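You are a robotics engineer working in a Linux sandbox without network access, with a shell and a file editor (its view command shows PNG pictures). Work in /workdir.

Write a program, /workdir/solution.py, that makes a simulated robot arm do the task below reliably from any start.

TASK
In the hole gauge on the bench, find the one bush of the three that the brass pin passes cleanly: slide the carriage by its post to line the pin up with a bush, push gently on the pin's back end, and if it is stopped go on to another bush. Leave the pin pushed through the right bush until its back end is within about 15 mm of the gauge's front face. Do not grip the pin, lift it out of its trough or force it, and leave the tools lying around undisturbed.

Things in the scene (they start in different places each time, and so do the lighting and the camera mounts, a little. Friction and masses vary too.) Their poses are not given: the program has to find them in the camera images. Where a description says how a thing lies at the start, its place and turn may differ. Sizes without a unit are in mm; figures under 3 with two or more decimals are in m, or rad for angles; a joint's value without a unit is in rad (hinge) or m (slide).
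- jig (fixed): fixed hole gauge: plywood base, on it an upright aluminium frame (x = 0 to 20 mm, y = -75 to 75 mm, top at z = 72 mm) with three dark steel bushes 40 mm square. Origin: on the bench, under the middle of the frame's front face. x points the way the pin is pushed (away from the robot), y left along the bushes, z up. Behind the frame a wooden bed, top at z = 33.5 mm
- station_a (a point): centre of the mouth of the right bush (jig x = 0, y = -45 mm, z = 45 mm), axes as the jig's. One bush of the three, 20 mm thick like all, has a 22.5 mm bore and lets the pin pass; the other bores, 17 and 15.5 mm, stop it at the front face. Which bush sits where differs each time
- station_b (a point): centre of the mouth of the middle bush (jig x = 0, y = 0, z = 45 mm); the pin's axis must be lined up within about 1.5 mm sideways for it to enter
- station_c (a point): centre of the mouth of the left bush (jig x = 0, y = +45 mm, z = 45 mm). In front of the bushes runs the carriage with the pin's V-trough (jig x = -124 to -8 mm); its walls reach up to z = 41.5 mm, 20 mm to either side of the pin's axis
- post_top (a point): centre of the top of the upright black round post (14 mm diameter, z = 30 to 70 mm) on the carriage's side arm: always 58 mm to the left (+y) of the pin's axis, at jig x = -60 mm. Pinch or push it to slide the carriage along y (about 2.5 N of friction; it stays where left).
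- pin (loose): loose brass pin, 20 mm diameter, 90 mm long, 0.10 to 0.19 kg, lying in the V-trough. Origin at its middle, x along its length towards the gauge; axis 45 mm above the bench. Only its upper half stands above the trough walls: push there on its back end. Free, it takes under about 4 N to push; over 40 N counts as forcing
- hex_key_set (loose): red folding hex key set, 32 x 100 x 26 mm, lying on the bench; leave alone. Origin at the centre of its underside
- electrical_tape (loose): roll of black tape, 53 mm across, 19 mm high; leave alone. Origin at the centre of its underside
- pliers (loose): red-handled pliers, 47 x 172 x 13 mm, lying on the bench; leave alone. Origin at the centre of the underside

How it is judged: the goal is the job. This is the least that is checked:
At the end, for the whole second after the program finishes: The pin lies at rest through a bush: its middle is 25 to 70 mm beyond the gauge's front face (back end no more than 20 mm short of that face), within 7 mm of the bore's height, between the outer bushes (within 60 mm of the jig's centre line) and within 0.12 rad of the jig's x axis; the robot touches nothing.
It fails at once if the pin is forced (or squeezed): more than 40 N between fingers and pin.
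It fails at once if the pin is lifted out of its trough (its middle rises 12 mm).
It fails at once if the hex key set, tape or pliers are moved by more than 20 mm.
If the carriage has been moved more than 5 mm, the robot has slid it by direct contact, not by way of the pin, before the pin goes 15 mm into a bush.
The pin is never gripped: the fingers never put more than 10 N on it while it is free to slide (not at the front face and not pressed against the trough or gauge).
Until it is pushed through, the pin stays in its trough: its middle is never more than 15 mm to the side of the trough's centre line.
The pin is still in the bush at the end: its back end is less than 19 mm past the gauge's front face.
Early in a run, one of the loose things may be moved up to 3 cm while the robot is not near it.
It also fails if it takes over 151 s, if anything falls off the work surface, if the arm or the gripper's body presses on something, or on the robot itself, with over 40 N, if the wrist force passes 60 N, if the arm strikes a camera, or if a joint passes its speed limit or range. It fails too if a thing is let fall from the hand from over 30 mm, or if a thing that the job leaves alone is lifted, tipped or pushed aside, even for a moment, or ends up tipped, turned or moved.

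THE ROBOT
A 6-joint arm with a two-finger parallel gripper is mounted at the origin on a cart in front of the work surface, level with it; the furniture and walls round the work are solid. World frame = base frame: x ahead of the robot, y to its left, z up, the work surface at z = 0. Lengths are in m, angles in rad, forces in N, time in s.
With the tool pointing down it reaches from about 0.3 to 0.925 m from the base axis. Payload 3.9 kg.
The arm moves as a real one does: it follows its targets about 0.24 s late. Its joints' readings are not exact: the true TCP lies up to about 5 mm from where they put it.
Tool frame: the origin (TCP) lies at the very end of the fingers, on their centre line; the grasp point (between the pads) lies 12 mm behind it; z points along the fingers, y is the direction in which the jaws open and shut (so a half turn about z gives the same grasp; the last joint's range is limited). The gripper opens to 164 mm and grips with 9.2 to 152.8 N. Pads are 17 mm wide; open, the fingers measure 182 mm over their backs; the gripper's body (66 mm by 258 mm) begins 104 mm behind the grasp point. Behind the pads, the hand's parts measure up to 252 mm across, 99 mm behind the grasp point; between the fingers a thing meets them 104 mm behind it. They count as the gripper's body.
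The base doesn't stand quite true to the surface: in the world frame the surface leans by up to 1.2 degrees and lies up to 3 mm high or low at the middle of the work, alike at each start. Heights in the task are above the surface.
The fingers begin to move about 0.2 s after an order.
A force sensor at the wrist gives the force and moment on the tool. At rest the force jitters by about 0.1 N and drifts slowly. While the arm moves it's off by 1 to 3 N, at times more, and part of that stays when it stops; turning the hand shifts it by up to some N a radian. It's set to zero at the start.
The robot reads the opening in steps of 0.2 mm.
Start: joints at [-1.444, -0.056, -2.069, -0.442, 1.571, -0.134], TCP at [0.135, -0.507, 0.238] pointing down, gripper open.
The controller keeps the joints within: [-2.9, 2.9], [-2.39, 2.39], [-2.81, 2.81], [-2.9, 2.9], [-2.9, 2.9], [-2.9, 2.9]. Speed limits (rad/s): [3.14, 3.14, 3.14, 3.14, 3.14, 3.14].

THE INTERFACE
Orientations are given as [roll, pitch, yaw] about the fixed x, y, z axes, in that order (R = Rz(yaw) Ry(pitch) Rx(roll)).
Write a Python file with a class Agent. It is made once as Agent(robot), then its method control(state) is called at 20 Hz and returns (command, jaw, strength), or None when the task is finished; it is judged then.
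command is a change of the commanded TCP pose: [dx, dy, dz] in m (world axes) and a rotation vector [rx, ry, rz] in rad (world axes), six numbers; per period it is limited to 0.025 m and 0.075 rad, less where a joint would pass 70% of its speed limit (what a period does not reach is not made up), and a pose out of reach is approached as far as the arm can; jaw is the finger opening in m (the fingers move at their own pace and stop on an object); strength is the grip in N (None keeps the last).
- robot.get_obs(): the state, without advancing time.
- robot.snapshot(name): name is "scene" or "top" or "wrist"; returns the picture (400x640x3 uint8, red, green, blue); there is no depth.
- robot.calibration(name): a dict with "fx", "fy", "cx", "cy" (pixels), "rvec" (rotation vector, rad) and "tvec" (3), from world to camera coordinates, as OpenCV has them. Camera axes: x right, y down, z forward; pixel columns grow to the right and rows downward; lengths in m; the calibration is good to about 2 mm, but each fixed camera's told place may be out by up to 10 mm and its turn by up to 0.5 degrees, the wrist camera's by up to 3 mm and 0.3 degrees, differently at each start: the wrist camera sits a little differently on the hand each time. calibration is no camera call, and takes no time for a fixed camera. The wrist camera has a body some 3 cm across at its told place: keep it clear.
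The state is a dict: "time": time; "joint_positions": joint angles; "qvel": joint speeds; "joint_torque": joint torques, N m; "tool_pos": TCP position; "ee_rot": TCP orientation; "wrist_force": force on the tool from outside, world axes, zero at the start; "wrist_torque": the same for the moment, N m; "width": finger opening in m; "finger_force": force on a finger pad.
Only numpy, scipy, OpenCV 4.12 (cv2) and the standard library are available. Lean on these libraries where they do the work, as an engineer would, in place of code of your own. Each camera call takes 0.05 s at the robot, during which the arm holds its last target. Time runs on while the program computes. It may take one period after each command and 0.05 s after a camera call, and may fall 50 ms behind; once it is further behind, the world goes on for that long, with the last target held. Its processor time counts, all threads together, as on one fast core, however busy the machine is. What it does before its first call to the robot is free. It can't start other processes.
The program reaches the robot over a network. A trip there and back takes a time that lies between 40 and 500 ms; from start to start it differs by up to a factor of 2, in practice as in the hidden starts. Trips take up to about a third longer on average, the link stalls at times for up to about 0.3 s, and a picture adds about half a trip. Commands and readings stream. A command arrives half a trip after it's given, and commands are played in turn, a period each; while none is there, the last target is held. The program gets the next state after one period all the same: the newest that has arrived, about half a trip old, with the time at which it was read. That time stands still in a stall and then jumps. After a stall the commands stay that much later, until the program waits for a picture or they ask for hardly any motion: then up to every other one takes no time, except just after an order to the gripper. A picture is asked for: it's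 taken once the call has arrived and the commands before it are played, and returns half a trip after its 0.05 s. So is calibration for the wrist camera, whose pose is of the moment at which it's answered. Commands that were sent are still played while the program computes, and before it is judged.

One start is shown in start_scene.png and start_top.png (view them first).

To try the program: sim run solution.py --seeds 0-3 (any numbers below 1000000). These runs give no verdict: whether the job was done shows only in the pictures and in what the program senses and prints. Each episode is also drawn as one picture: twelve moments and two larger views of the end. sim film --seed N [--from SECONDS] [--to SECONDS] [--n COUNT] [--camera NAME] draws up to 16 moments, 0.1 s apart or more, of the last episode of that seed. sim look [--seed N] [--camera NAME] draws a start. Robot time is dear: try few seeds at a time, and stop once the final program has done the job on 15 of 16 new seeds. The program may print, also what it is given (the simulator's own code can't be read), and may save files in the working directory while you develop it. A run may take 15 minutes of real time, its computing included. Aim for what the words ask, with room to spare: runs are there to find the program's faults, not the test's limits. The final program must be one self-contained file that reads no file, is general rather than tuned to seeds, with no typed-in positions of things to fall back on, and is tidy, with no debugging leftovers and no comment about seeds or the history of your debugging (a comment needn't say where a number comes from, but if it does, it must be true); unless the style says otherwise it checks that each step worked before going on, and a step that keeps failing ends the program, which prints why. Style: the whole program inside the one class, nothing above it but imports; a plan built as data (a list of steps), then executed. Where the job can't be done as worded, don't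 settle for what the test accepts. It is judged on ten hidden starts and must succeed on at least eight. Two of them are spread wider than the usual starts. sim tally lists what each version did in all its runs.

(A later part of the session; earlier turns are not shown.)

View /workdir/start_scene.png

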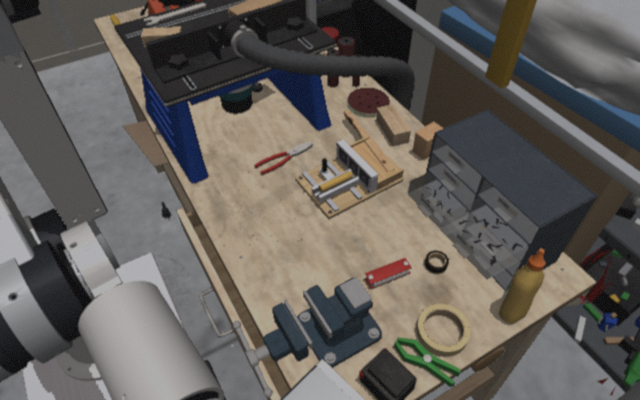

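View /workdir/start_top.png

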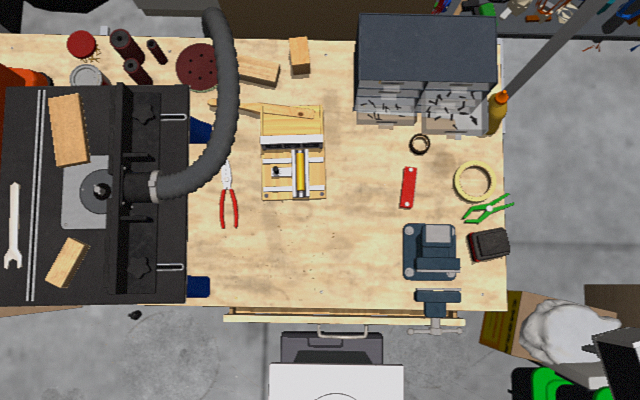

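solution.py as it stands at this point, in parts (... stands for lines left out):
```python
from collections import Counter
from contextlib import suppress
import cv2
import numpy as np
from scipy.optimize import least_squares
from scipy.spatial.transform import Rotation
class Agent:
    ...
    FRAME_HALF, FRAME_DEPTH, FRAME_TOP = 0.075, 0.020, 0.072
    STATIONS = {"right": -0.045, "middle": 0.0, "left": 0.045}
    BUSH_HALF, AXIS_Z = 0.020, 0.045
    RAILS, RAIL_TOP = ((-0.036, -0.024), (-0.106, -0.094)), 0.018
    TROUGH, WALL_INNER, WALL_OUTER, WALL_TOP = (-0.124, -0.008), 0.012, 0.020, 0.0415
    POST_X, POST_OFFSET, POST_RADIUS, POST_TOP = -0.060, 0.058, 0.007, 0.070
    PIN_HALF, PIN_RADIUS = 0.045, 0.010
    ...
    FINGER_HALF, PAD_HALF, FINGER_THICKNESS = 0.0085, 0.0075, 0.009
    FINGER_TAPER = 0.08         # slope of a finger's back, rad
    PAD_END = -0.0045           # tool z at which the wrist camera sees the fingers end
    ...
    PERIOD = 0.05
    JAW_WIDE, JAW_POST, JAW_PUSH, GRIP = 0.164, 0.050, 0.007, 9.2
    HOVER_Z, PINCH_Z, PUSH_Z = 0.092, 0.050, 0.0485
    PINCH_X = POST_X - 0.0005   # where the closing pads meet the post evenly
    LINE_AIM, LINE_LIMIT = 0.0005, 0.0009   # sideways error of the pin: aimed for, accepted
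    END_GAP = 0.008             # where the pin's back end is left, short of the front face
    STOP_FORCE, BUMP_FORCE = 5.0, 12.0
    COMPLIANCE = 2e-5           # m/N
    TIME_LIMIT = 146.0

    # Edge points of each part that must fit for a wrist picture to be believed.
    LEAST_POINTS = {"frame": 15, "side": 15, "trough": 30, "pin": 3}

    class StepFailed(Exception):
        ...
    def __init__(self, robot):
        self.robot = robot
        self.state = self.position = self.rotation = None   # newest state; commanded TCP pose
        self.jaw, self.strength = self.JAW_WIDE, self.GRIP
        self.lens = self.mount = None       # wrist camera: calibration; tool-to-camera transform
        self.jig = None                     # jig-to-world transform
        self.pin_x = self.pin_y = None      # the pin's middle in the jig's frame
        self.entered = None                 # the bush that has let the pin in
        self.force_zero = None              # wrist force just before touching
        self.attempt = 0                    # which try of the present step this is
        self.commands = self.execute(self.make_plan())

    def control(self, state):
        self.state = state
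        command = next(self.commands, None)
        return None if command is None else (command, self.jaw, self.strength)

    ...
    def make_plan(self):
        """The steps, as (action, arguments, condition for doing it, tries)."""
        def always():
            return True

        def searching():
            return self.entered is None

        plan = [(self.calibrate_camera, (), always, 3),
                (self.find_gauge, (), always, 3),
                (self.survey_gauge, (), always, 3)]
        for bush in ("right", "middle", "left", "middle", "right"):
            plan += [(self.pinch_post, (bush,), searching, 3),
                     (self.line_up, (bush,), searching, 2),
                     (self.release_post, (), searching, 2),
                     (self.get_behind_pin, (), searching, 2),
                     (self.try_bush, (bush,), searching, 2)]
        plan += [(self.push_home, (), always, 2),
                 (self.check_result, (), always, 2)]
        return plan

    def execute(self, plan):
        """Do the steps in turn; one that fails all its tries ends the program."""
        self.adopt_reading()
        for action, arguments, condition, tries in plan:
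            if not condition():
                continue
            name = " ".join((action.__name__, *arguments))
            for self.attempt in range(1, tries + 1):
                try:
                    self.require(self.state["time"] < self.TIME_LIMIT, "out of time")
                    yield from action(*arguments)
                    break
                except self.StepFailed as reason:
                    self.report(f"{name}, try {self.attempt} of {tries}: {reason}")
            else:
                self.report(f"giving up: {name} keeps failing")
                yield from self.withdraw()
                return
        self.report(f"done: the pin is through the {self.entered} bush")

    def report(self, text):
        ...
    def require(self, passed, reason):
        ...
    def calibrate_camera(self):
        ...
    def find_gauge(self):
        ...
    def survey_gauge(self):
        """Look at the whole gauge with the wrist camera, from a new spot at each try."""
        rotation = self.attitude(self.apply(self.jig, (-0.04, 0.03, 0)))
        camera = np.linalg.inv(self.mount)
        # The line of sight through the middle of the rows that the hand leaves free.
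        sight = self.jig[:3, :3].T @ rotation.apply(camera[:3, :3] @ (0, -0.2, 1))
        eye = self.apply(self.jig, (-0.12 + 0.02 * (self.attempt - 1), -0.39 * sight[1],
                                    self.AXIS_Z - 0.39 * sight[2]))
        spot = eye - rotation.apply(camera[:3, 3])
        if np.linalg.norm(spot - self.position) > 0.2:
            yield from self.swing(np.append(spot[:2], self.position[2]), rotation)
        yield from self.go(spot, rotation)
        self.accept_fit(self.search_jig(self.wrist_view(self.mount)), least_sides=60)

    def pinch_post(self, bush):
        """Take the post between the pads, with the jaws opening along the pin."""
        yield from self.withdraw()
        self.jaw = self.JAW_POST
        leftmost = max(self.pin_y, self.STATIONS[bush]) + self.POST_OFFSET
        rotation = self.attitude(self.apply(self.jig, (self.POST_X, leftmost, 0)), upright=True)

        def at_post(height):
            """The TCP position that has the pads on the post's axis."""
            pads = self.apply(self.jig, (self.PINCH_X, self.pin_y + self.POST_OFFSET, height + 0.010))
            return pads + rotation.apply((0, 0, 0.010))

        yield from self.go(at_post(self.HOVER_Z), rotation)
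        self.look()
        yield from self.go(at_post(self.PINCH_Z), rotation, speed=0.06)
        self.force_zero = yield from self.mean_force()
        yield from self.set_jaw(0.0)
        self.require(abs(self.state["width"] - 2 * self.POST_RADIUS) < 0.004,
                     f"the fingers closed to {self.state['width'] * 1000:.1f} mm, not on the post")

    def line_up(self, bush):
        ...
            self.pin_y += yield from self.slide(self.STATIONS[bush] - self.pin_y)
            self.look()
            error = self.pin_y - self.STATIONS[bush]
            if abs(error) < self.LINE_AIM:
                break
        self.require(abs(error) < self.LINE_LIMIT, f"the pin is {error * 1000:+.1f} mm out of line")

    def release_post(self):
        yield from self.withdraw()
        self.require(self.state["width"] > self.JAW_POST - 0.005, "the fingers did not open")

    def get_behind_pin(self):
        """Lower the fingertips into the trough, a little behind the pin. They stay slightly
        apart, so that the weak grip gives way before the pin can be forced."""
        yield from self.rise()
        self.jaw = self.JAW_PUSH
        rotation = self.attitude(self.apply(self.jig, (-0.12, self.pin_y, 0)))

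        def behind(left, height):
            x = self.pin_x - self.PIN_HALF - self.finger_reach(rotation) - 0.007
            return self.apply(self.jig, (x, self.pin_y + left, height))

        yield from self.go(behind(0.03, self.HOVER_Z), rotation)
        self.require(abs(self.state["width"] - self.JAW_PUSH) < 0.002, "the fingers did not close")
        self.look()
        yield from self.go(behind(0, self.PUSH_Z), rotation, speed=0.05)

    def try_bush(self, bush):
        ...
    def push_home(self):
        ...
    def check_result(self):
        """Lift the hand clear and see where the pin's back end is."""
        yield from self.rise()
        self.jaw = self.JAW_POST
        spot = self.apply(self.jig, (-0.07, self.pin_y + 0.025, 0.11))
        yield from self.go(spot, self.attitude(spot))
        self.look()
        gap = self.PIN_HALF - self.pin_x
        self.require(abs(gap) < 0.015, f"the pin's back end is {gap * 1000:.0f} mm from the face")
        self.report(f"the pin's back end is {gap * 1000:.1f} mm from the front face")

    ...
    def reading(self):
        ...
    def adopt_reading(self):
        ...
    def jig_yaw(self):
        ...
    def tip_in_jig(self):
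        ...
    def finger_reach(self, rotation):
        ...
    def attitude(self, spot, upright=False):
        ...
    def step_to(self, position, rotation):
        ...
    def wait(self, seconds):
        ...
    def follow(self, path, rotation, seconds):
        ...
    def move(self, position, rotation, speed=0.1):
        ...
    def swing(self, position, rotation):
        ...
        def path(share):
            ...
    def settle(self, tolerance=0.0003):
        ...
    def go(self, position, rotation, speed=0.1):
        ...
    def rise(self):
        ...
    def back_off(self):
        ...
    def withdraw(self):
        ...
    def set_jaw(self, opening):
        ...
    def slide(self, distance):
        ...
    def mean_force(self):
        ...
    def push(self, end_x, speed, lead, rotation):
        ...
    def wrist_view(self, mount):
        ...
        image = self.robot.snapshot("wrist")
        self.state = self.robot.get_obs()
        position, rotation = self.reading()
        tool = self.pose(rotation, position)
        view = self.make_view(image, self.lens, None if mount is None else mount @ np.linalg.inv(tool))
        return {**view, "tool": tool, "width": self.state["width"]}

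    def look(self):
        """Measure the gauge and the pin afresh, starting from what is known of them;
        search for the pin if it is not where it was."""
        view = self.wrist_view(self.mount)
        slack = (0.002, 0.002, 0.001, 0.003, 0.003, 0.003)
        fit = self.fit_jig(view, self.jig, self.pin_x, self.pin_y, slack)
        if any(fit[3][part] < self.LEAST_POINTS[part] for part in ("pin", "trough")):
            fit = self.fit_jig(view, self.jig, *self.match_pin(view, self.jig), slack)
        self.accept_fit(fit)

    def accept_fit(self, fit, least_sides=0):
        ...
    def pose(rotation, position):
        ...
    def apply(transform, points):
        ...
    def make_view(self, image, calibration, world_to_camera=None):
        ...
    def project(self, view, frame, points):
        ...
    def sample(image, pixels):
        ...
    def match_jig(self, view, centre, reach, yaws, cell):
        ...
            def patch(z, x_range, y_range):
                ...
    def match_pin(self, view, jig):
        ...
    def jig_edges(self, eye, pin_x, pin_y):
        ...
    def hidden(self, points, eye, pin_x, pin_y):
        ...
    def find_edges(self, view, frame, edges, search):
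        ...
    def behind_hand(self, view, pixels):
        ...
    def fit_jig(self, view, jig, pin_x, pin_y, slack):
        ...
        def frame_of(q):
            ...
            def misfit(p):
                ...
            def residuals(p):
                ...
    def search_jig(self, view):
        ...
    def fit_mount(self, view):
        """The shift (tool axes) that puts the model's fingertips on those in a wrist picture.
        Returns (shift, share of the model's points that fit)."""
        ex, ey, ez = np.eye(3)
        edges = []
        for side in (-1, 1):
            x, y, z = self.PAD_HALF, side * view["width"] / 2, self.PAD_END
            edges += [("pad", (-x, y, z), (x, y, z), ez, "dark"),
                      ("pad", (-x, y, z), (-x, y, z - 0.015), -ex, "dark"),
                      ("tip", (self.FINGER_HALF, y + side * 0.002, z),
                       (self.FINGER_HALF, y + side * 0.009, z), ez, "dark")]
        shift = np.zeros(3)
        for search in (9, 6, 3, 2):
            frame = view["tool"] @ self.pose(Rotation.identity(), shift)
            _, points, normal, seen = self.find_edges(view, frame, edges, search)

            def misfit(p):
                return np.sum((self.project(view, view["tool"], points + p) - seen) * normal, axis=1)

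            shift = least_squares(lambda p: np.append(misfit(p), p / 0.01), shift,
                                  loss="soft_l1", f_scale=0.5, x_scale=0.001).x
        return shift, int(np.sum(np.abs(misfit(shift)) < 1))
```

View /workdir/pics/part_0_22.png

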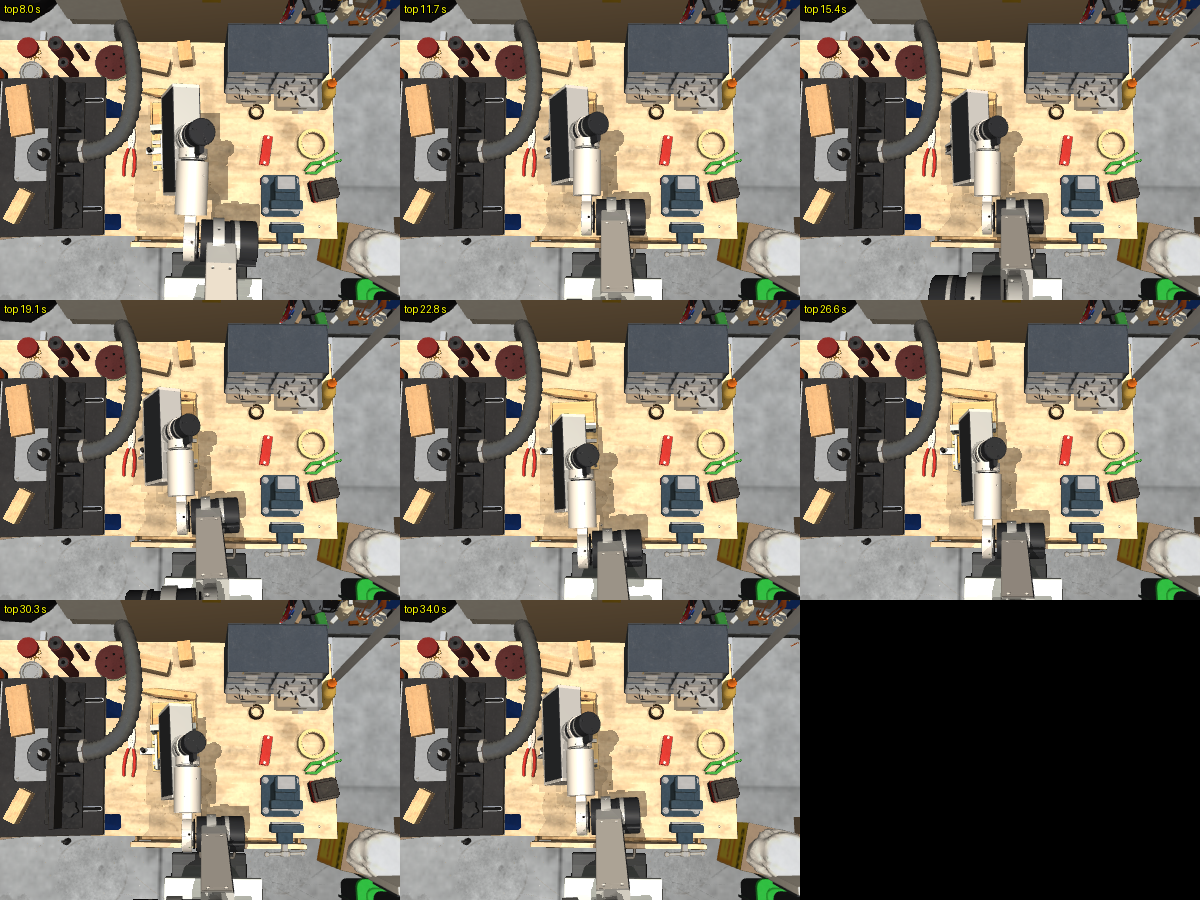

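```bash
cd /workdir; python3 - <<'E'
s=open('solution.py').read()
def rep(a,b):
    global s
    assert s.count(a)==1,a
    s=s.replace(a,b)
rep('self.jaw, self.strength = self.JAW_WIDE, self.GRIP','self.jaw = self.JAW_WIDE')
rep('self.jaw, self.strength)','self.jaw, self.GRIP)')
rep('''        self.attempt = 0                    # which try of the present step this is
''','''        self.retries = 0                    # failed tries of the present step
''')
rep('''            for self.attempt in range(1, tries + 1):
''','''            for retries in range(tries):
                self.retries = retries
''')
rep('try {self.attempt} of','try {retries + 1} of')
rep('0.02 * (self.attempt - 1)','0.02 * self.retries')
rep('at_post(self.HOVER_Z)','at_post(self.look_height())')
rep('behind(0.03, self.HOVER_Z)','behind(0.03, self.look_height())')
rep('self.pin_y + 0.025, 0.11))','self.pin_y + 0.025, self.look_height() + 0.018))')
rep('''    def look(self):''','''    def look_height(self):
        """Height of the fingertips for a close look: higher at each try, for a new view."""
        return self.HOVER_Z + 0.015 * self.retries

    def look(self):''')
rep('''        for bush in ("right"''','''        # Should all three stop the pin, the first two get a second try.
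        for bush in ("right"''')
rep('5.0, 12.0','6.0, 12.0')
rep('''    COMPLIANCE = 2e-5           # m/N''','''    COMPLIANCE = 2e-5           # how far the hand yields to the pinched post, m/N''')
rep('''    def release_post(self):
''','''    def release_post(self):
        """Open the fingers and lift them off the post."""
''')
rep('''        Returns (shift, share of the model's points that fit)."""''','''        Returns (shift, number of well fitting points)."""''')
rep('''at_post(height):
            """The TCP position that has the pads on the post's axis."""''','''at_post(height):
            """The TCP position, at about this height, that has the pads on the post's axis."""''')
open('solution.py','w').write(s)
E
python3 -m pyflakes solution.py 2>&1 | head; sed -n '395,$p' solution.py; sim run solution.py --seeds 101-104
```

```text
        for _ in range(4):
            yield np.zeros(6)
            forces.append(self.state["wrist_force"])
        return np.mean(forces, axis=0)

    def push(self, end_x, speed, lead, rotation):
        """Advance the fingertips along the pin's axis to jig x = end_x. The commanded pose is
        never more than `lead` ahead of the newest reading, which bounds the force however
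        late the readings come. Returns whether the pin was stopped."""
        axis, start, start_rotation = self.jig[:3, 0], self.position, self.rotation
        turn = (rotation * start_rotation.inv()).as_rotvec()
        length, sent = end_x - self.apply(np.linalg.inv(self.jig), start)[0], 0.0
        deadline = self.state["time"] + 3 + 2 * length / lead
        while (done := (self.state["tool_pos"] - start) @ axis) < length - 0.0006:
            if (self.force_zero - self.state["wrist_force"]) @ axis > self.STOP_FORCE:
                return True
            if self.state["time"] > deadline:
                return True
            sent = max(sent, min(sent + speed * self.PERIOD, done + lead, length))
            yield self.step_to(start + sent * axis,
                               Rotation.from_rotvec(turn * sent / length) * start_rotation)
        return False

    # ------------------------------------------------------------------ looking

    def wrist_view(self, mount):
        """A wrist picture from the arm at rest; without a mount, with the camera as told."""
        image = self.robot.snapshot("wrist")
        self.state = self.robot.get_obs()
        position, rotation = self.reading()
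        tool = self.pose(rotation, position)
        view = self.make_view(image, self.lens, None if mount is None else mount @ np.linalg.inv(tool))
        return {**view, "tool": tool, "width": self.state["width"]}

    def look_height(self):
        """Height of the fingertips for a close look: higher at each try, for a new view."""
        return self.HOVER_Z + 0.015 * self.retries

    def look(self):
        """Measure the gauge and the pin afresh, starting from what is known of them;
        search for the pin if it is not where it was."""
        view = self.wrist_view(self.mount)
        slack = (0.002, 0.002, 0.001, 0.003, 0.003, 0.003)
        fit = self.fit_jig(view, self.jig, self.pin_x, self.pin_y, slack)
        if any(fit[3][part] < self.LEAST_POINTS[part] for part in ("pin", "trough")):
            fit = self.fit_jig(view, self.jig, *self.match_pin(view, self.jig), slack)
        self.accept_fit(fit)

    def accept_fit(self, fit, least_sides=0):
        jig, pin_x, pin_y, fitting = fit
        self.require(all(fitting[part] >= least for part, least in self.LEAST_POINTS.items())
                     and fitting["side"] >= least_sides and abs(pin_y) < 0.06,
                     f"the wrist picture does not fit the gauge and pin ({dict(fitting)})")
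        self.jig, self.pin_x, self.pin_y = jig, pin_x, pin_y

    # ------------------------------------------------------------------ vision

    @staticmethod
    def pose(rotation, position):
        """4 x 4 transform from a Rotation and a position."""
        transform = np.eye(4)
        transform[:3, :3], transform[:3, 3] = rotation.as_matrix(), position
        return transform

    @staticmethod
    def apply(transform, points):
        return np.asarray(points, float) @ transform[:3, :3].T + transform[:3, 3]

    def make_view(self, image, calibration, world_to_camera=None):
        """A picture with its camera, and its 'warmth': low on metal, high on wood and
        brass, and much the same in light and shadow."""
        if world_to_camera is None:
            world_to_camera = self.pose(Rotation.from_rotvec(calibration["rvec"]),
                                        calibration["tvec"])
        rgb = image.astype(np.float32)
        return {"rgb": rgb, "camera": world_to_camera,
                "warmth": np.maximum(rgb[..., 0] - rgb[..., 2], 0) / (rgb.sum(axis=2) + 20),
                "K": np.array([[calibration["fx"], 0, calibration["cx"]],
                               [0, calibration["fy"], calibration["cy"]], [0, 0, 1]])}

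    def project(self, view, frame, points):
        """Pixels of points given in a frame."""
        pixels = self.apply(view["camera"] @ frame, points) @ view["K"].T
        return pixels[..., :2] / pixels[..., 2:]

    @staticmethod
    def sample(image, pixels):
        return cv2.remap(image, pixels.astype(np.float32), None, cv2.INTER_LINEAR,
                         borderMode=cv2.BORDER_REPLICATE)

    def match_jig(self, view, centre, reach, yaws, cell):
        """Coarse jig frame: the place and turn at which the frame's top and both rails
        show as grey bars between wood. Returns (contrast, frame)."""
        half = int((reach + 0.14) / cell)
        size, inner = 2 * half + 1, int(reach / cell)
        best = (-np.inf, None)
        for yaw in yaws:
            frame = self.pose(Rotation.from_euler("z", yaw), centre)
            to_pixels = view["K"] @ (view["camera"] @ frame)[:3]

            def patch(z, x_range, y_range):
                """Mean warmth of a level rectangle, for every shift of the jig."""
                (x0, x1), (y0, y1) = x_range, y_range
                grid = np.array([[cell, 0, (x0 + x1) / 2 - half * cell],
                                 [0, cell, (y0 + y1) / 2 - half * cell], [0, 0, z], [0, 0, 1]])
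                plane = cv2.warpPerspective(view["warmth"], to_pixels @ grid, (size, size),
                                            flags=cv2.INTER_LINEAR | cv2.WARP_INVERSE_MAP)
                box = [2 * int(extent / cell / 2) + 1 for extent in (x1 - x0, y1 - y0)]
                window = slice(half - inner, half + inner + 1)
                return cv2.blur(plane, box)[window, window]

            top, span = self.FRAME_TOP, (-self.FRAME_HALF, self.FRAME_HALF)
            bar = patch(top, (0.001, 0.019), span)
            contrasts = [patch(top, (0.022, 0.040), span) - bar]
            contrasts += [patch(top, (0.001, 0.019), ends) - bar
                          for ends in ((0.078, 0.094), (-0.094, -0.078))]
            for x0, x1 in self.RAILS:
                sides = [patch(self.RAIL_TOP, (x, x + 0.008), span) for x in (x0 - 0.011, x1 + 0.001)]
                contrasts.append(np.minimum(*sides) - patch(self.RAIL_TOP, (x0, x1), span))
            score = np.exp(np.log(np.clip(contrasts, 0.005, 0.25)).mean(axis=0))
            _, peak, _, (column, row) = cv2.minMaxLoc(score)
            if peak > best[0]:
                frame[:3, 3] = self.apply(frame, [(column - inner) * cell, (row - inner) * cell, 0])
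                best = (peak, frame)
        return best

    def match_pin(self, view, jig):
        """Coarse (x, y) of the pin's middle in the jig: brass with bare metal all round."""
        xs, ys = np.arange(-0.150, 0.010, 0.001), np.arange(-0.085, 0.085, 0.001)
        grid = np.stack([*np.meshgrid(xs, ys), np.full((len(ys), len(xs)), self.AXIS_Z)], axis=-1)
        plane = self.sample(view["warmth"], self.project(view, jig, grid))
        kernel = np.full((35, 101), -1, np.float32)
        kernel[7:-7, 5:-5] = 1
        kernel /= np.where(kernel > 0, np.sum(kernel > 0), np.sum(kernel < 0))
        _, peak, _, (column, row) = cv2.minMaxLoc(cv2.matchTemplate(plane, kernel, cv2.TM_CCORR))
        self.require(peak > 0.08, "the pin is not where it should be")
        return xs[column + 50], ys[row + 17]

    def jig_edges(self, eye, pin_x, pin_y):
        """The straight edges of the gauge, seen from `eye` (jig frame), as
        (part, start, end, direction out of the face, what the face looks like).
        The parts called "side" are those that fix where the frame and bushes lie sideways."""
        ex, ey, ez = np.eye(3)
        half, top = self.FRAME_HALF, self.FRAME_TOP
        edges = []
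        for side in (-1, 1):
            x = self.FRAME_DEPTH * (side > 0)
            edges.append(("frame", (x, -half, top), (x, half, top), side * ex, "metal"))
            edges.append(("side", (0, side * half, top), (self.FRAME_DEPTH, side * half, top),
                          side * ey, "metal"))
            for rail in self.RAILS:
                x = rail[side > 0]
                if side * (eye[0] - x) < 0:
                    edges.append(("rail", (x, -half, self.RAIL_TOP), (x, half, self.RAIL_TOP),
                                  side * ex, "metal"))
            if eye[0] < -0.04:
                for centre in self.STATIONS.values():
                    y, z = centre + side * self.BUSH_HALF, self.AXIS_Z
                    edges.append(("side", (0, y, z - self.BUSH_HALF), (0, y, z + self.BUSH_HALF),
                                  side * ey, "dark"))
                    edges.append(("frame", (0, centre, z - self.BUSH_HALF),
                                  (0, y, z - self.BUSH_HALF), -ez, "dark"))
            for offset, out in ((self.WALL_OUTER, side * ey), (self.WALL_INNER, -side * ey)):
                y = pin_y + side * offset
                edges.append(("trough", (self.TROUGH[0], y, self.WALL_TOP),
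                              (self.TROUGH[1], y, self.WALL_TOP), out, "metal"))
            post = np.array([self.POST_X, pin_y + self.POST_OFFSET, 0])
            out = np.cross(ez, eye - post) * side
            out /= np.linalg.norm(out)
            rim = post + self.POST_RADIUS * out
            edges.append(("post", rim + 0.040 * ez, rim + self.POST_TOP * ez, out, "dark"))
            # A pin end's outline is the near half of its rim, or the far half if it faces the eye.
            x = pin_x + side * self.PIN_HALF
            radius = self.PIN_RADIUS * np.sign(side * (x - eye[0]))
            angles = np.arctan2(eye[1] - pin_y, eye[2] - self.AXIS_Z) + np.linspace(-0.9, 0.9, 5)
            rim = [(x, pin_y + radius * np.sin(a), self.AXIS_Z + radius * np.cos(a)) for a in angles]
            edges += [("pin", a, b, side * ex, "brass") for a, b in zip(rim, rim[1:])]
        return edges

    def hidden(self, points, eye, pin_x, pin_y):
        """Which points (jig frame) lie behind the frame, the carriage or the pin."""
        post_y, r = pin_y + self.POST_OFFSET, self.POST_RADIUS
        boxes = np.array([
            [(0.001, -self.FRAME_HALF, 0), (self.FRAME_DEPTH, self.FRAME_HALF, self.FRAME_TOP - 0.001)],
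            [(self.TROUGH[0], pin_y - 0.023, 0.0185), (self.TROUGH[1], pin_y + 0.023, 0.034)],
            [(self.TROUGH[0], pin_y - 0.021, 0.0185), (self.TROUGH[1], pin_y - 0.011, 0.041)],
            [(self.TROUGH[0], pin_y + 0.011, 0.0185), (self.TROUGH[1], pin_y + 0.021, 0.041)],
            [(pin_x - 0.044, pin_y - 0.009, 0), (pin_x + 0.044, pin_y + 0.009, 0.052)],
            [(self.POST_X - r, post_y - r, 0), (self.POST_X + r, post_y + r, self.POST_TOP)]])
        along = (boxes[:, :, None] - points) / (eye - points + 1e-9)
        enter, leave = along.min(axis=1).max(axis=-1), along.max(axis=1).min(axis=-1)
        return np.any((enter < leave) & (enter > 0), axis=0)

    def find_edges(self, view, frame, edges, search):
        """Look across each model edge for the colour step that suits it. Returns, for the
        points where there is one: edge index, point, pixel normal and the step's pixel."""
        index, points = [], []
        for i, (_, start, end, _, _) in enumerate(edges):
            count = max(1, round(np.linalg.norm(np.subtract(end, start)) / 0.0025))
            share = np.linspace(0, 1, count + 2)[1:-1, None]
            points.append((1 - share) * start + share * end)
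            index += [i] * count
        index, points = np.array(index), np.vstack(points)
        along = np.array([np.subtract(edge[2], edge[1]) for edge in edges])[index]
        out = np.array([edge[3] for edge in edges])[index]
        look = np.array([edge[4] for edge in edges])[index, None]
        pixels = self.project(view, frame, points)
        tangent = self.project(view, frame, points + 0.01 * along) - pixels
        tangent /= np.linalg.norm(tangent, axis=1, keepdims=True)
        normal = tangent[:, ::-1] * (1, -1)
        outward = self.project(view, frame, points + 0.001 * out) - pixels
        normal *= np.sign(np.sum(normal * outward, axis=1, keepdims=True))

        offsets = np.arange(-search - 1.5, search + 1.75, 0.5)
        lines = pixels[:, None] + offsets[:, None] * normal[:, None]
        rgb, warmth = (np.mean([self.sample(view[key], lines + k * tangent[:, None])
                                for k in (-1, 0, 1)], axis=0) for key in ("rgb", "warmth"))
        step, warmer = rgb[:, 4:] - rgb[:, :-4], warmth[:, 4:] - warmth[:, :-4]
        strength, lighter = np.linalg.norm(step, axis=2), step.sum(axis=2) > 0
        suits = np.select([look == "dark", look == "brass"], [lighter, warmer < -0.03],
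                          (warmer > 0.03) | ~lighter)
        before, peak, after = strength[:, :-2], strength[:, 1:-1], strength[:, 2:]
        merit = peak * (suits[:, 1:-1] & (peak >= before) & (peak > after))
        rows, best = np.arange(len(points)), merit.argmax(axis=1)
        before, peak, after = before[rows, best], peak[rows, best], after[rows, best]
        shift = offsets[3:-3][best] + 0.25 * (after - before) / (2 * peak - before - after + 1e-6)
        found = (merit[rows, best] > 12) & np.all((pixels > 4) & (pixels < (636, 396)), axis=1)
        return index[found], points[found], normal[found], (pixels + shift[:, None] * normal)[found]

    def behind_hand(self, view, pixels):
        """Which pixels of a wrist picture the fingers or the gripper's body cover."""
        covered = pixels[:, 1] > self.project(view, view["tool"], (0.016, 0, -0.075))[1]
        for side in (-1, 1):
            inner = view["width"] / 2 - 0.002
            corners = [(x, side * y, z) for x in (-0.011, 0.011) for y, z in
                       ((inner, 0.002), (inner + 0.013, 0.002), (inner, -0.08), (inner + 0.026, -0.08))]
            hull = cv2.convexHull(self.project(view, view["tool"], corners).astype(np.float32))
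            covered |= [cv2.pointPolygonTest(hull, tuple(p), False) > 0 for p in pixels.tolist()]
        return covered

    def fit_jig(self, view, jig, pin_x, pin_y, slack):
        """Fit the jig's frame and the pin's place in it to the edges in a wrist picture;
        `slack` is how far the frame may be from the guess (3 shifts, 3 turns).
        Returns (frame, pin x, pin y, number of well fitting points for each part)."""
        def frame_of(q):
            return jig @ self.pose(Rotation.from_rotvec(q[3:6]), q[:3])

        q = np.zeros(8)
        for search in (5, 4, 3, 2, 2):
            frame, x, y = frame_of(q), pin_x + q[6], pin_y + q[7]
            eye = np.linalg.inv(view["camera"] @ frame)[:3, 3]
            edges = self.jig_edges(eye, x, y)
            index, points, normal, seen = self.find_edges(view, frame, edges, search)
            keep = ~(self.hidden(points, eye, x, y) | self.behind_hand(view, seen))
            parts = np.array([edge[0] for edge in edges])[index[keep]]
            points, normal, seen = points[keep], normal[keep], seen[keep]
            slides = np.column_stack([parts == "pin", np.isin(parts, ("pin", "post", "trough")),
                                      np.zeros(len(parts))])

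            def misfit(p):
                moved = points + slides * np.append(p[6:] - q[6:], 0)
                return np.sum((self.project(view, frame_of(p), moved) - seen) * normal, axis=1)

            def residuals(p):
                error = misfit(p)
                return np.concatenate([error / np.sqrt(1 + (4 * error / search) ** 2),
                                       p / (*slack, 0.02, 0.02)])

            fit = least_squares(residuals, q, x_scale=0.001, max_nfev=8)
            good, q = np.abs(misfit(fit.x)) < 0.7, fit.x
        return frame_of(q), pin_x + q[6], pin_y + q[7], Counter(parts[good].tolist())

    def search_jig(self, view):
        """fit_jig for a gauge known only to a few centimetres. The colour match is blunt
        sideways, so the fit is repeated at the sideways shift that finds most side edges."""
        yaws = self.jig_yaw() + np.radians(np.arange(-5, 5.1, 1.25))
        _, jig = self.match_jig(view, self.jig[:3, 3] * (1, 1, 0), 0.03, yaws, 0.0012)
        slack = (0.01, 0.01, 0.005, 0.015, 0.015, 0.05)
        jig, pin_x, pin_y, _ = self.fit_jig(view, jig, *self.match_pin(view, jig), slack)
        eye = np.linalg.inv(view["camera"] @ jig)[:3, 3]
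        sides = [edge for edge in self.jig_edges(eye, pin_x, pin_y) if edge[0] == "side"]
        shifts = np.arange(-0.055, 0.055, 0.001)
        frames = [jig @ self.pose(Rotation.identity(), (0, shift, 0)) for shift in shifts]
        best = np.argmax([len(self.find_edges(view, frame, sides, 1)[0]) for frame in frames])
        return self.fit_jig(view, frames[best], pin_x, pin_y - shifts[best], slack)

    def fit_mount(self, view):
        """The shift (tool axes) that puts the model's fingertips on those in a wrist picture.
        Returns (shift, number of well fitting points)."""
        ex, ey, ez = np.eye(3)
        edges = []
        for side in (-1, 1):
            x, y, z = self.PAD_HALF, side * view["width"] / 2, self.PAD_END
            edges += [("pad", (-x, y, z), (x, y, z), ez, "dark"),
                      ("pad", (-x, y, z), (-x, y, z - 0.015), -ex, "dark"),
                      ("tip", (self.FINGER_HALF, y + side * 0.002, z),
                       (self.FINGER_HALF, y + side * 0.009, z), ez, "dark")]
        shift = np.zeros(3)
        for search in (9, 6, 3, 2):
            frame = view["tool"] @ self.pose(Rotation.identity(), shift)
            _, points, normal, seen = self.find_edges(view, frame, edges, search)

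            def misfit(p):
                return np.sum((self.project(view, view["tool"], points + p) - seen) * normal, axis=1)

            shift = least_squares(lambda p: np.append(misfit(p), p / 0.01), shift,
                                  loss="soft_l1", f_scale=0.5, x_scale=0.001).x
        return shift, int(np.sum(np.abs(misfit(shift)) < 1))
seed 101: ran (83.51 s, 1.03 s of it while the program computed)
  peaks (forces smoothed over 0.04 s; joint_speed as a share of its limit): {'wrist_N': 11.59, 'joint_speed': 0.24}
  printed:
    [ 29.8 s] the right bush stops the pin
    [ 48.8 s] the middle bush stops the pin
    [ 69.6 s] the left bush lets the pin in
    [ 82.0 s] the pin's back end is 8.7 mm from the front face
    [ 82.0 s] done: the pin is through the left bush
seed 102: ran (80.32 s, 1.0 s of it while the program computed)
  peaks (forces smoothed over 0.04 s; joint_speed as a share of its limit): {'wrist_N': 14.36, 'joint_speed': 0.25}
  printed:
    [ 36.7 s] the right bush stops the pin
    [ 62.8 s] the middle bush lets the pin in
    [ 78.7 s] the pin's back end is 9.5 mm from the front face
    [ 78.7 s] done: the pin is through the middle bush
seed 103: ran (89.66 s, 1.0 s of it while the program computed)
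  peaks (forces smoothed over 0.04 s; joint_speed as a share of its limit): {'wrist_N': 17.97, 'joint_speed': 0.26}
  printed:
    [ 32.5 s] the right bush stops the pin
    [ 52.9 s] the middle bush stops the pin
    [ 74.8 s] the left bush lets the pin in
    [ 88.1 s] the pin's back end is 9.0 mm from the front face
    [ 88.1 s] done: the pin is through the left bush
seed 104: ran (71.59 s, 0.89 s of it while the program computed)
  peaks (forces smoothed over 0.04 s; joint_speed as a share of its limit): {'wrist_N': 15.25, 'joint_speed': 0.29}
  printed:
    [ 33.2 s] the right bush stops the pin
    [ 56.2 s] the middle bush lets the pin in
    [ 70.0 s] the pin's back end is 9.1 mm from the front face
    [ 70.0 s] done: the pin is through the middle bush
seed 101 drawn, picture: /workdir/pics/film_23_101.png
seed 102 drawn, picture: /workdir/pics/film_23_102.png
seed 103 drawn, picture: /workdir/pics/film_23_103.png
seed 104 drawn, picture: /workdir/pics/film_23_104.png
4 run
```

View /workdir/pics/film_23_103.png

```bash
cd /workdir; sim run solution.py --seeds 105-108 | grep -v drawn
```

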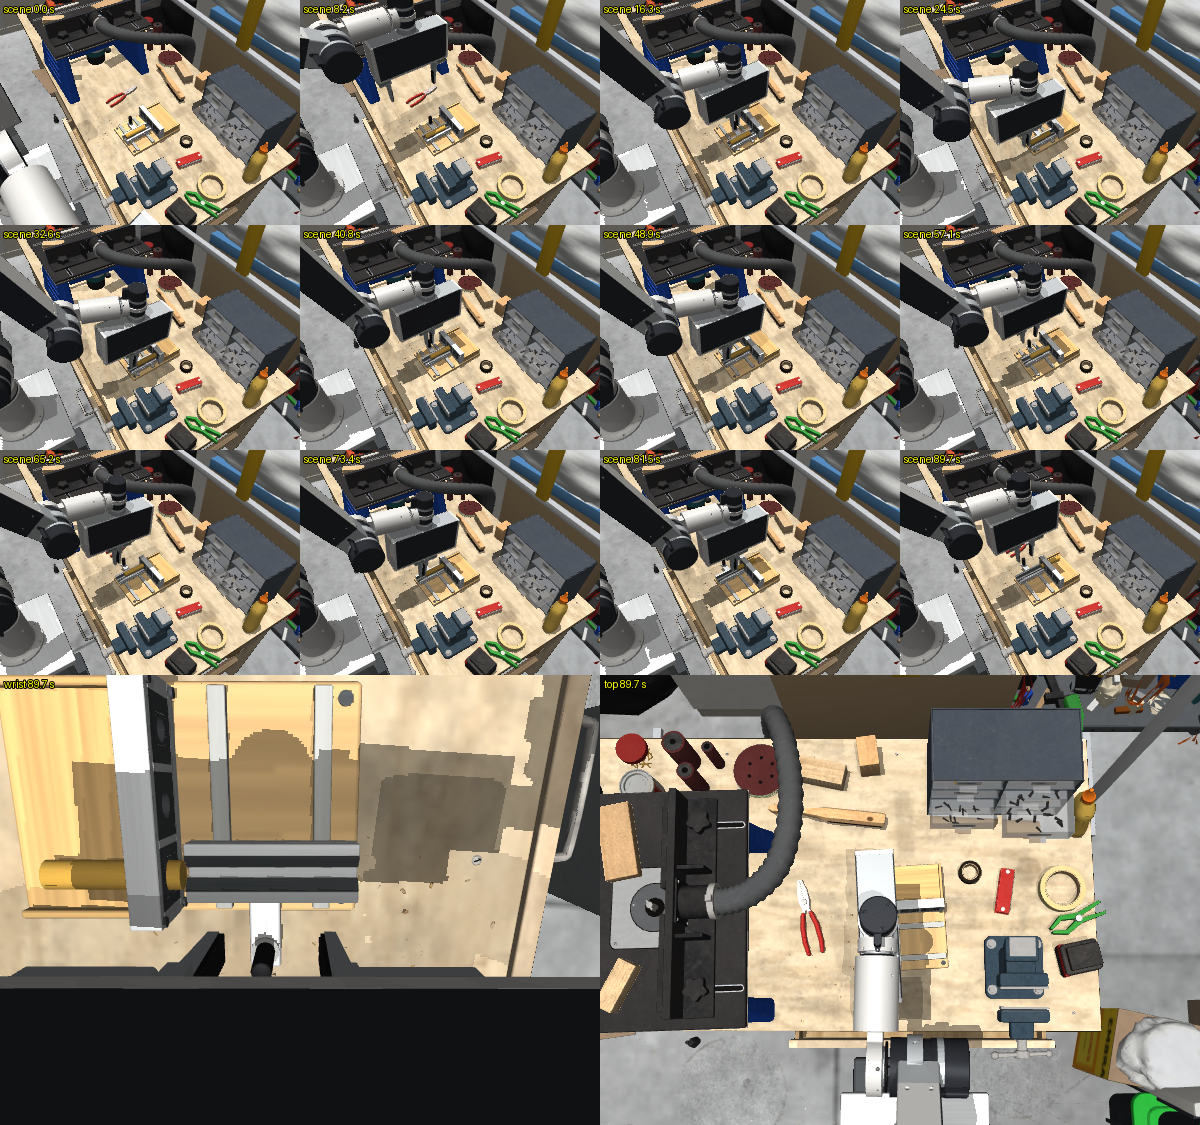

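```text
seed 105: ran (101.54 s, 0.97 s of it while the program computed)
  peaks (forces smoothed over 0.04 s; joint_speed as a share of its limit): {'wrist_N': 16.7, 'joint_speed': 0.25}
  printed:
    [ 35.9 s] the right bush stops the pin
    [ 59.8 s] the middle bush stops the pin
    [ 84.5 s] the left bush lets the pin in
    [100.0 s] the pin's back end is 8.5 mm from the front face
    [100.0 s] done: the pin is through the left bush
seed 106: ran (70.74 s, 0.96 s of it while the program computed)
  peaks (forces smoothed over 0.04 s; joint_speed as a share of its limit): {'wrist_N': 18.07, 'joint_speed': 0.24}
  printed:
    [ 30.9 s] the right bush stops the pin
    [ 55.1 s] the middle bush lets the pin in
    [ 69.2 s] the pin's back end is 9.2 mm from the front face
    [ 69.2 s] done: the pin is through the middle bush
seed 107: ran (46.59 s, 0.72 s of it while the program computed)
  peaks (forces smoothed over 0.04 s; joint_speed as a share of its limit): {'wrist_N': 8.94, 'joint_speed': 0.25}
  printed:
    [ 31.6 s] the right bush lets the pin in
    [ 45.1 s] the pin's back end is 8.6 mm from the front face
    [ 45.1 s] done: the pin is through the right bush
seed 108: ran (51.71 s, 0.73 s of it while the program computed)
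  peaks (forces smoothed over 0.04 s; joint_speed as a share of its limit): {'wrist_N': 7.59, 'joint_speed': 0.25}
  printed:
    [ 36.1 s] the right bush lets the pin in
    [ 50.1 s] the pin's back end is 8.2 mm from the front face
    [ 50.1 s] done: the pin is through the right bush
4 run
```

```bash
cd /workdir; sim run solution.py --seeds 109-112 | grep -v drawn;  sim run solution.py --seeds 113-116 | grep -v drawn; python3 -c "
import cv2,glob,numpy as np
im=[cv2.resize(cv2.imread(sorted(glob.glob(f'pics/film_*_{s}.png'))[-1])[675:],None,fx=.66,fy=.5,interpolation=cv2.INTER_AREA) for s in range(101,117)]
cv2.imwrite('m.png',np.vstack([np.hstack(im[i:i+2]) for i in range(0,16,2)]))"; sim tally
```

View /workdir/m.png

```text
seed 109: ran (47.95 s, 0.76 s of it while the program computed)
  peaks (forces smoothed over 0.04 s; joint_speed as a share of its limit): {'wrist_N': 9.74, 'joint_speed': 0.26}
  printed:
    [ 33.0 s] the right bush lets the pin in
    [ 46.4 s] the pin's back end is 8.6 mm from the front face
    [ 46.4 s] done: the pin is through the right bush
seed 110: ran (76.31 s, 0.92 s of it while the program computed)
  peaks (forces smoothed over 0.04 s; joint_speed as a share of its limit): {'wrist_N': 21.33, 'joint_speed': 0.28}
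  printed:
    [ 36.9 s] the right bush stops the pin
    [ 60.4 s] the middle bush lets the pin in
    [ 74.7 s] the pin's back end is 8.9 mm from the front face
    [ 74.7 s] done: the pin is through the middle bush
seed 111: ran (98.16 s, 0.89 s of it while the program computed)
  peaks (forces smoothed over 0.04 s; joint_speed as a share of its limit): {'wrist_N': 17.03, 'joint_speed': 0.24}
  printed:
    [ 34.4 s] the right bush stops the pin
    [ 56.7 s] the middle bush stops the pin
    [ 81.4 s] the left bush lets the pin in
    [ 96.6 s] the pin's back end is 9.3 mm from the front face
    [ 96.6 s] done: the pin is through the left bush
seed 112: ran (74.01 s, 0.82 s of it while the program computed)
  peaks (forces smoothed over 0.04 s; joint_speed as a share of its limit): {'wrist_N': 15.39, 'joint_speed': 0.29}
  printed:
    [ 33.9 s] the right bush stops the pin
    [ 57.9 s] the middle bush lets the pin in
    [ 72.4 s] the pin's back end is 8.9 mm from the front face
    [ 72.4 s] done: the pin is through the middle bush
4 run
seed 113: ran (48.57 s, 0.65 s of it while the program computed)
  peaks (forces smoothed over 0.04 s; joint_speed as a share of its limit): {'wrist_N': 9.27, 'joint_speed': 0.24}
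  printed:
    [ 33.5 s] the right bush lets the pin in
    [ 47.0 s] the pin's back end is 9.2 mm from the front face
    [ 47.0 s] done: the pin is through the right bush
seed 114: ran (69.93 s, 0.82 s of it while the program computed)
  peaks (forces smoothed over 0.04 s; joint_speed as a share of its limit): {'wrist_N': 17.07, 'joint_speed': 0.26}
  printed:
    [ 30.9 s] the right bush stops the pin
    [ 55.1 s] the middle bush lets the pin in
    [ 68.4 s] the pin's back end is 9.2 mm from the front face
    [ 68.4 s] done: the pin is through the middle bush
seed 115: ran (69.23 s, 0.85 s of it while the program computed)
  peaks (forces smoothed over 0.04 s; joint_speed as a share of its limit): {'wrist_N': 16.14, 'joint_speed': 0.3}
  printed:
    [ 31.5 s] the right bush stops the pin
    [ 54.0 s] the middle bush lets the pin in
    [ 67.7 s] the pin's back end is 8.9 mm from the front face
    [ 67.7 s] done: the pin is through the middle bush
seed 116: ran (95.45 s, 0.98 s of it while the program computed)
  peaks (forces smoothed over 0.04 s; joint_speed as a share of its limit): {'wrist_N': 17.44, 'joint_speed': 0.24}
  printed:
    [ 32.6 s] the right bush stops the pin
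    [ 56.1 s] the middle bush stops the pin
    [ 79.5 s] the left bush lets the pin in
    [ 93.9 s] the pin's back end is 9.1 mm from the front face
    [ 93.9 s] done: the pin is through the left bush
4 run
version 1, p0.py: 1 runs, on seeds 1; peak wrist force 0 N, highest fall 0 mm, largest shift of a thing to be left alone 0 mm
version 2, p1.py: 1 runs, on seeds 1; peak wrist force 1 N, highest fall 0 mm, largest shift of a thing to be left alone 0 mm
version 3, dev.py: 1 runs, on seeds 2; peak wrist force 37 N, highest fall 2 mm, largest shift of a thing to be left alone 0 mm
version 4, dev.py: 1 runs, on seeds 2; peak wrist force 23 N, highest fall 0 mm, largest shift of a thing to be left alone 0 mm
version 5, dev.py: 2 runs, on seeds 1,23; peak wrist force 35 N, highest fall 0 mm, largest shift of a thing to be left alone 0 mm
version 6, dev.py: 4 runs, on seeds 1-2,6,20; peak wrist force 17 N, highest fall 0 mm, largest shift of a thing to be left alone 0 mm
version 7, dev.py: 4 runs, on seeds 4,6,22,36; peak wrist force 22 N, highest fall 0 mm, largest shift of a thing to be left alone 0 mm
version 8, dev.py: 4 runs, on seeds 7,28,35-36; peak wrist force 15 N, highest fall 0 mm, largest shift of a thing to be left alone 0 mm
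version 9, dev.py: 1 runs, on seeds 22; peak wrist force 15 N, highest fall 0 mm, largest shift of a thing to be left alone 0 mm
version 10, solution.py as it stands: 16 runs, on seeds 101-116; peak wrist force 21 N, highest fall 0 mm, largest shift of a thing to be left alone 0 mm
```

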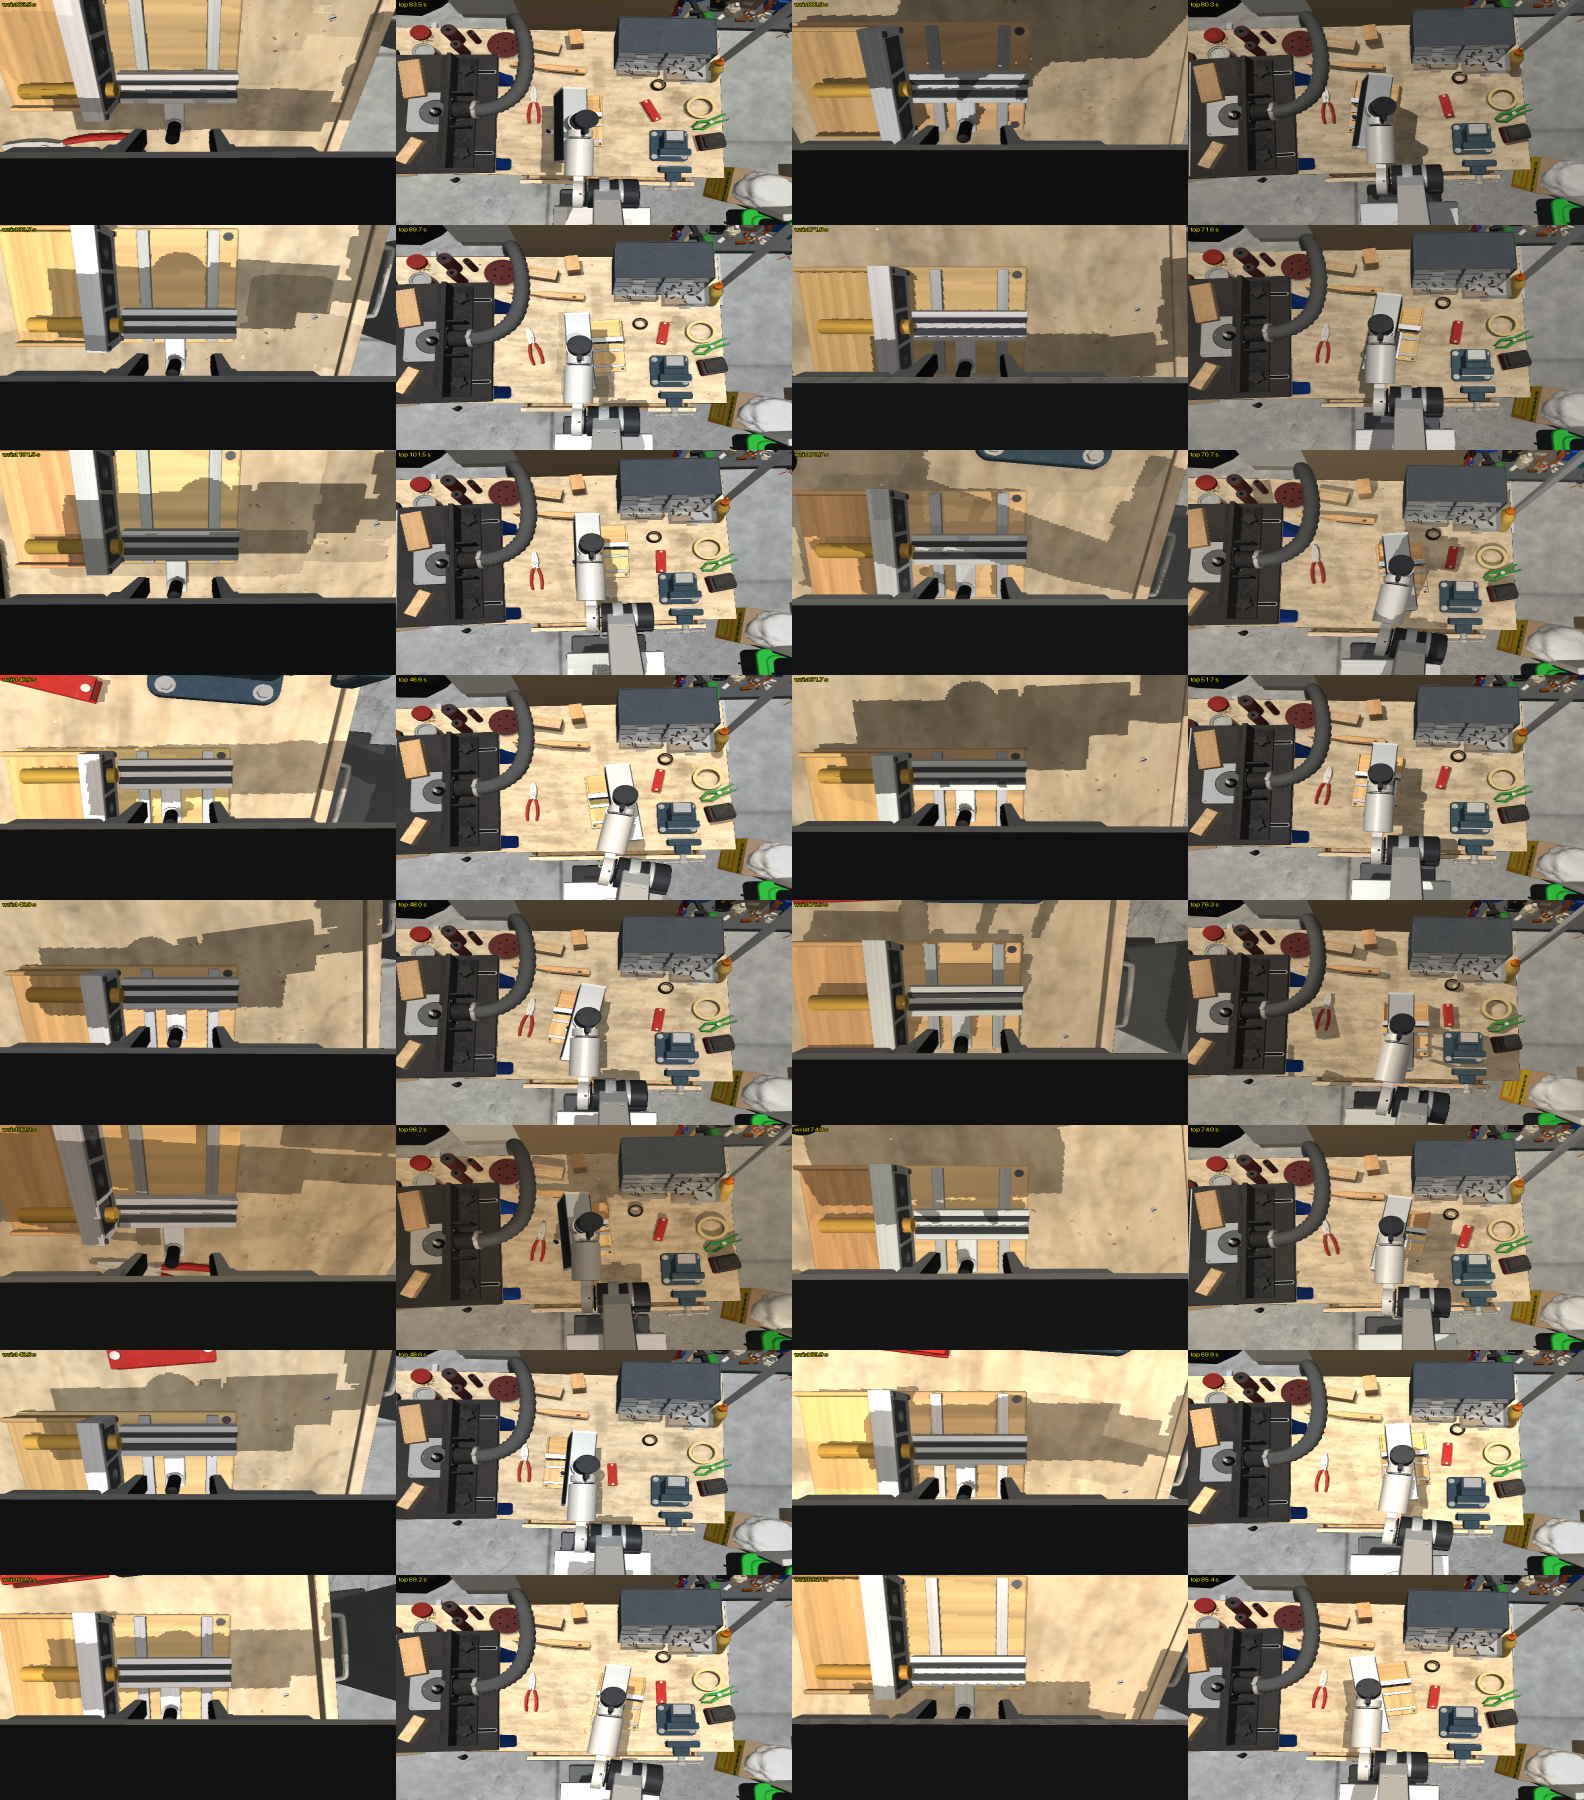

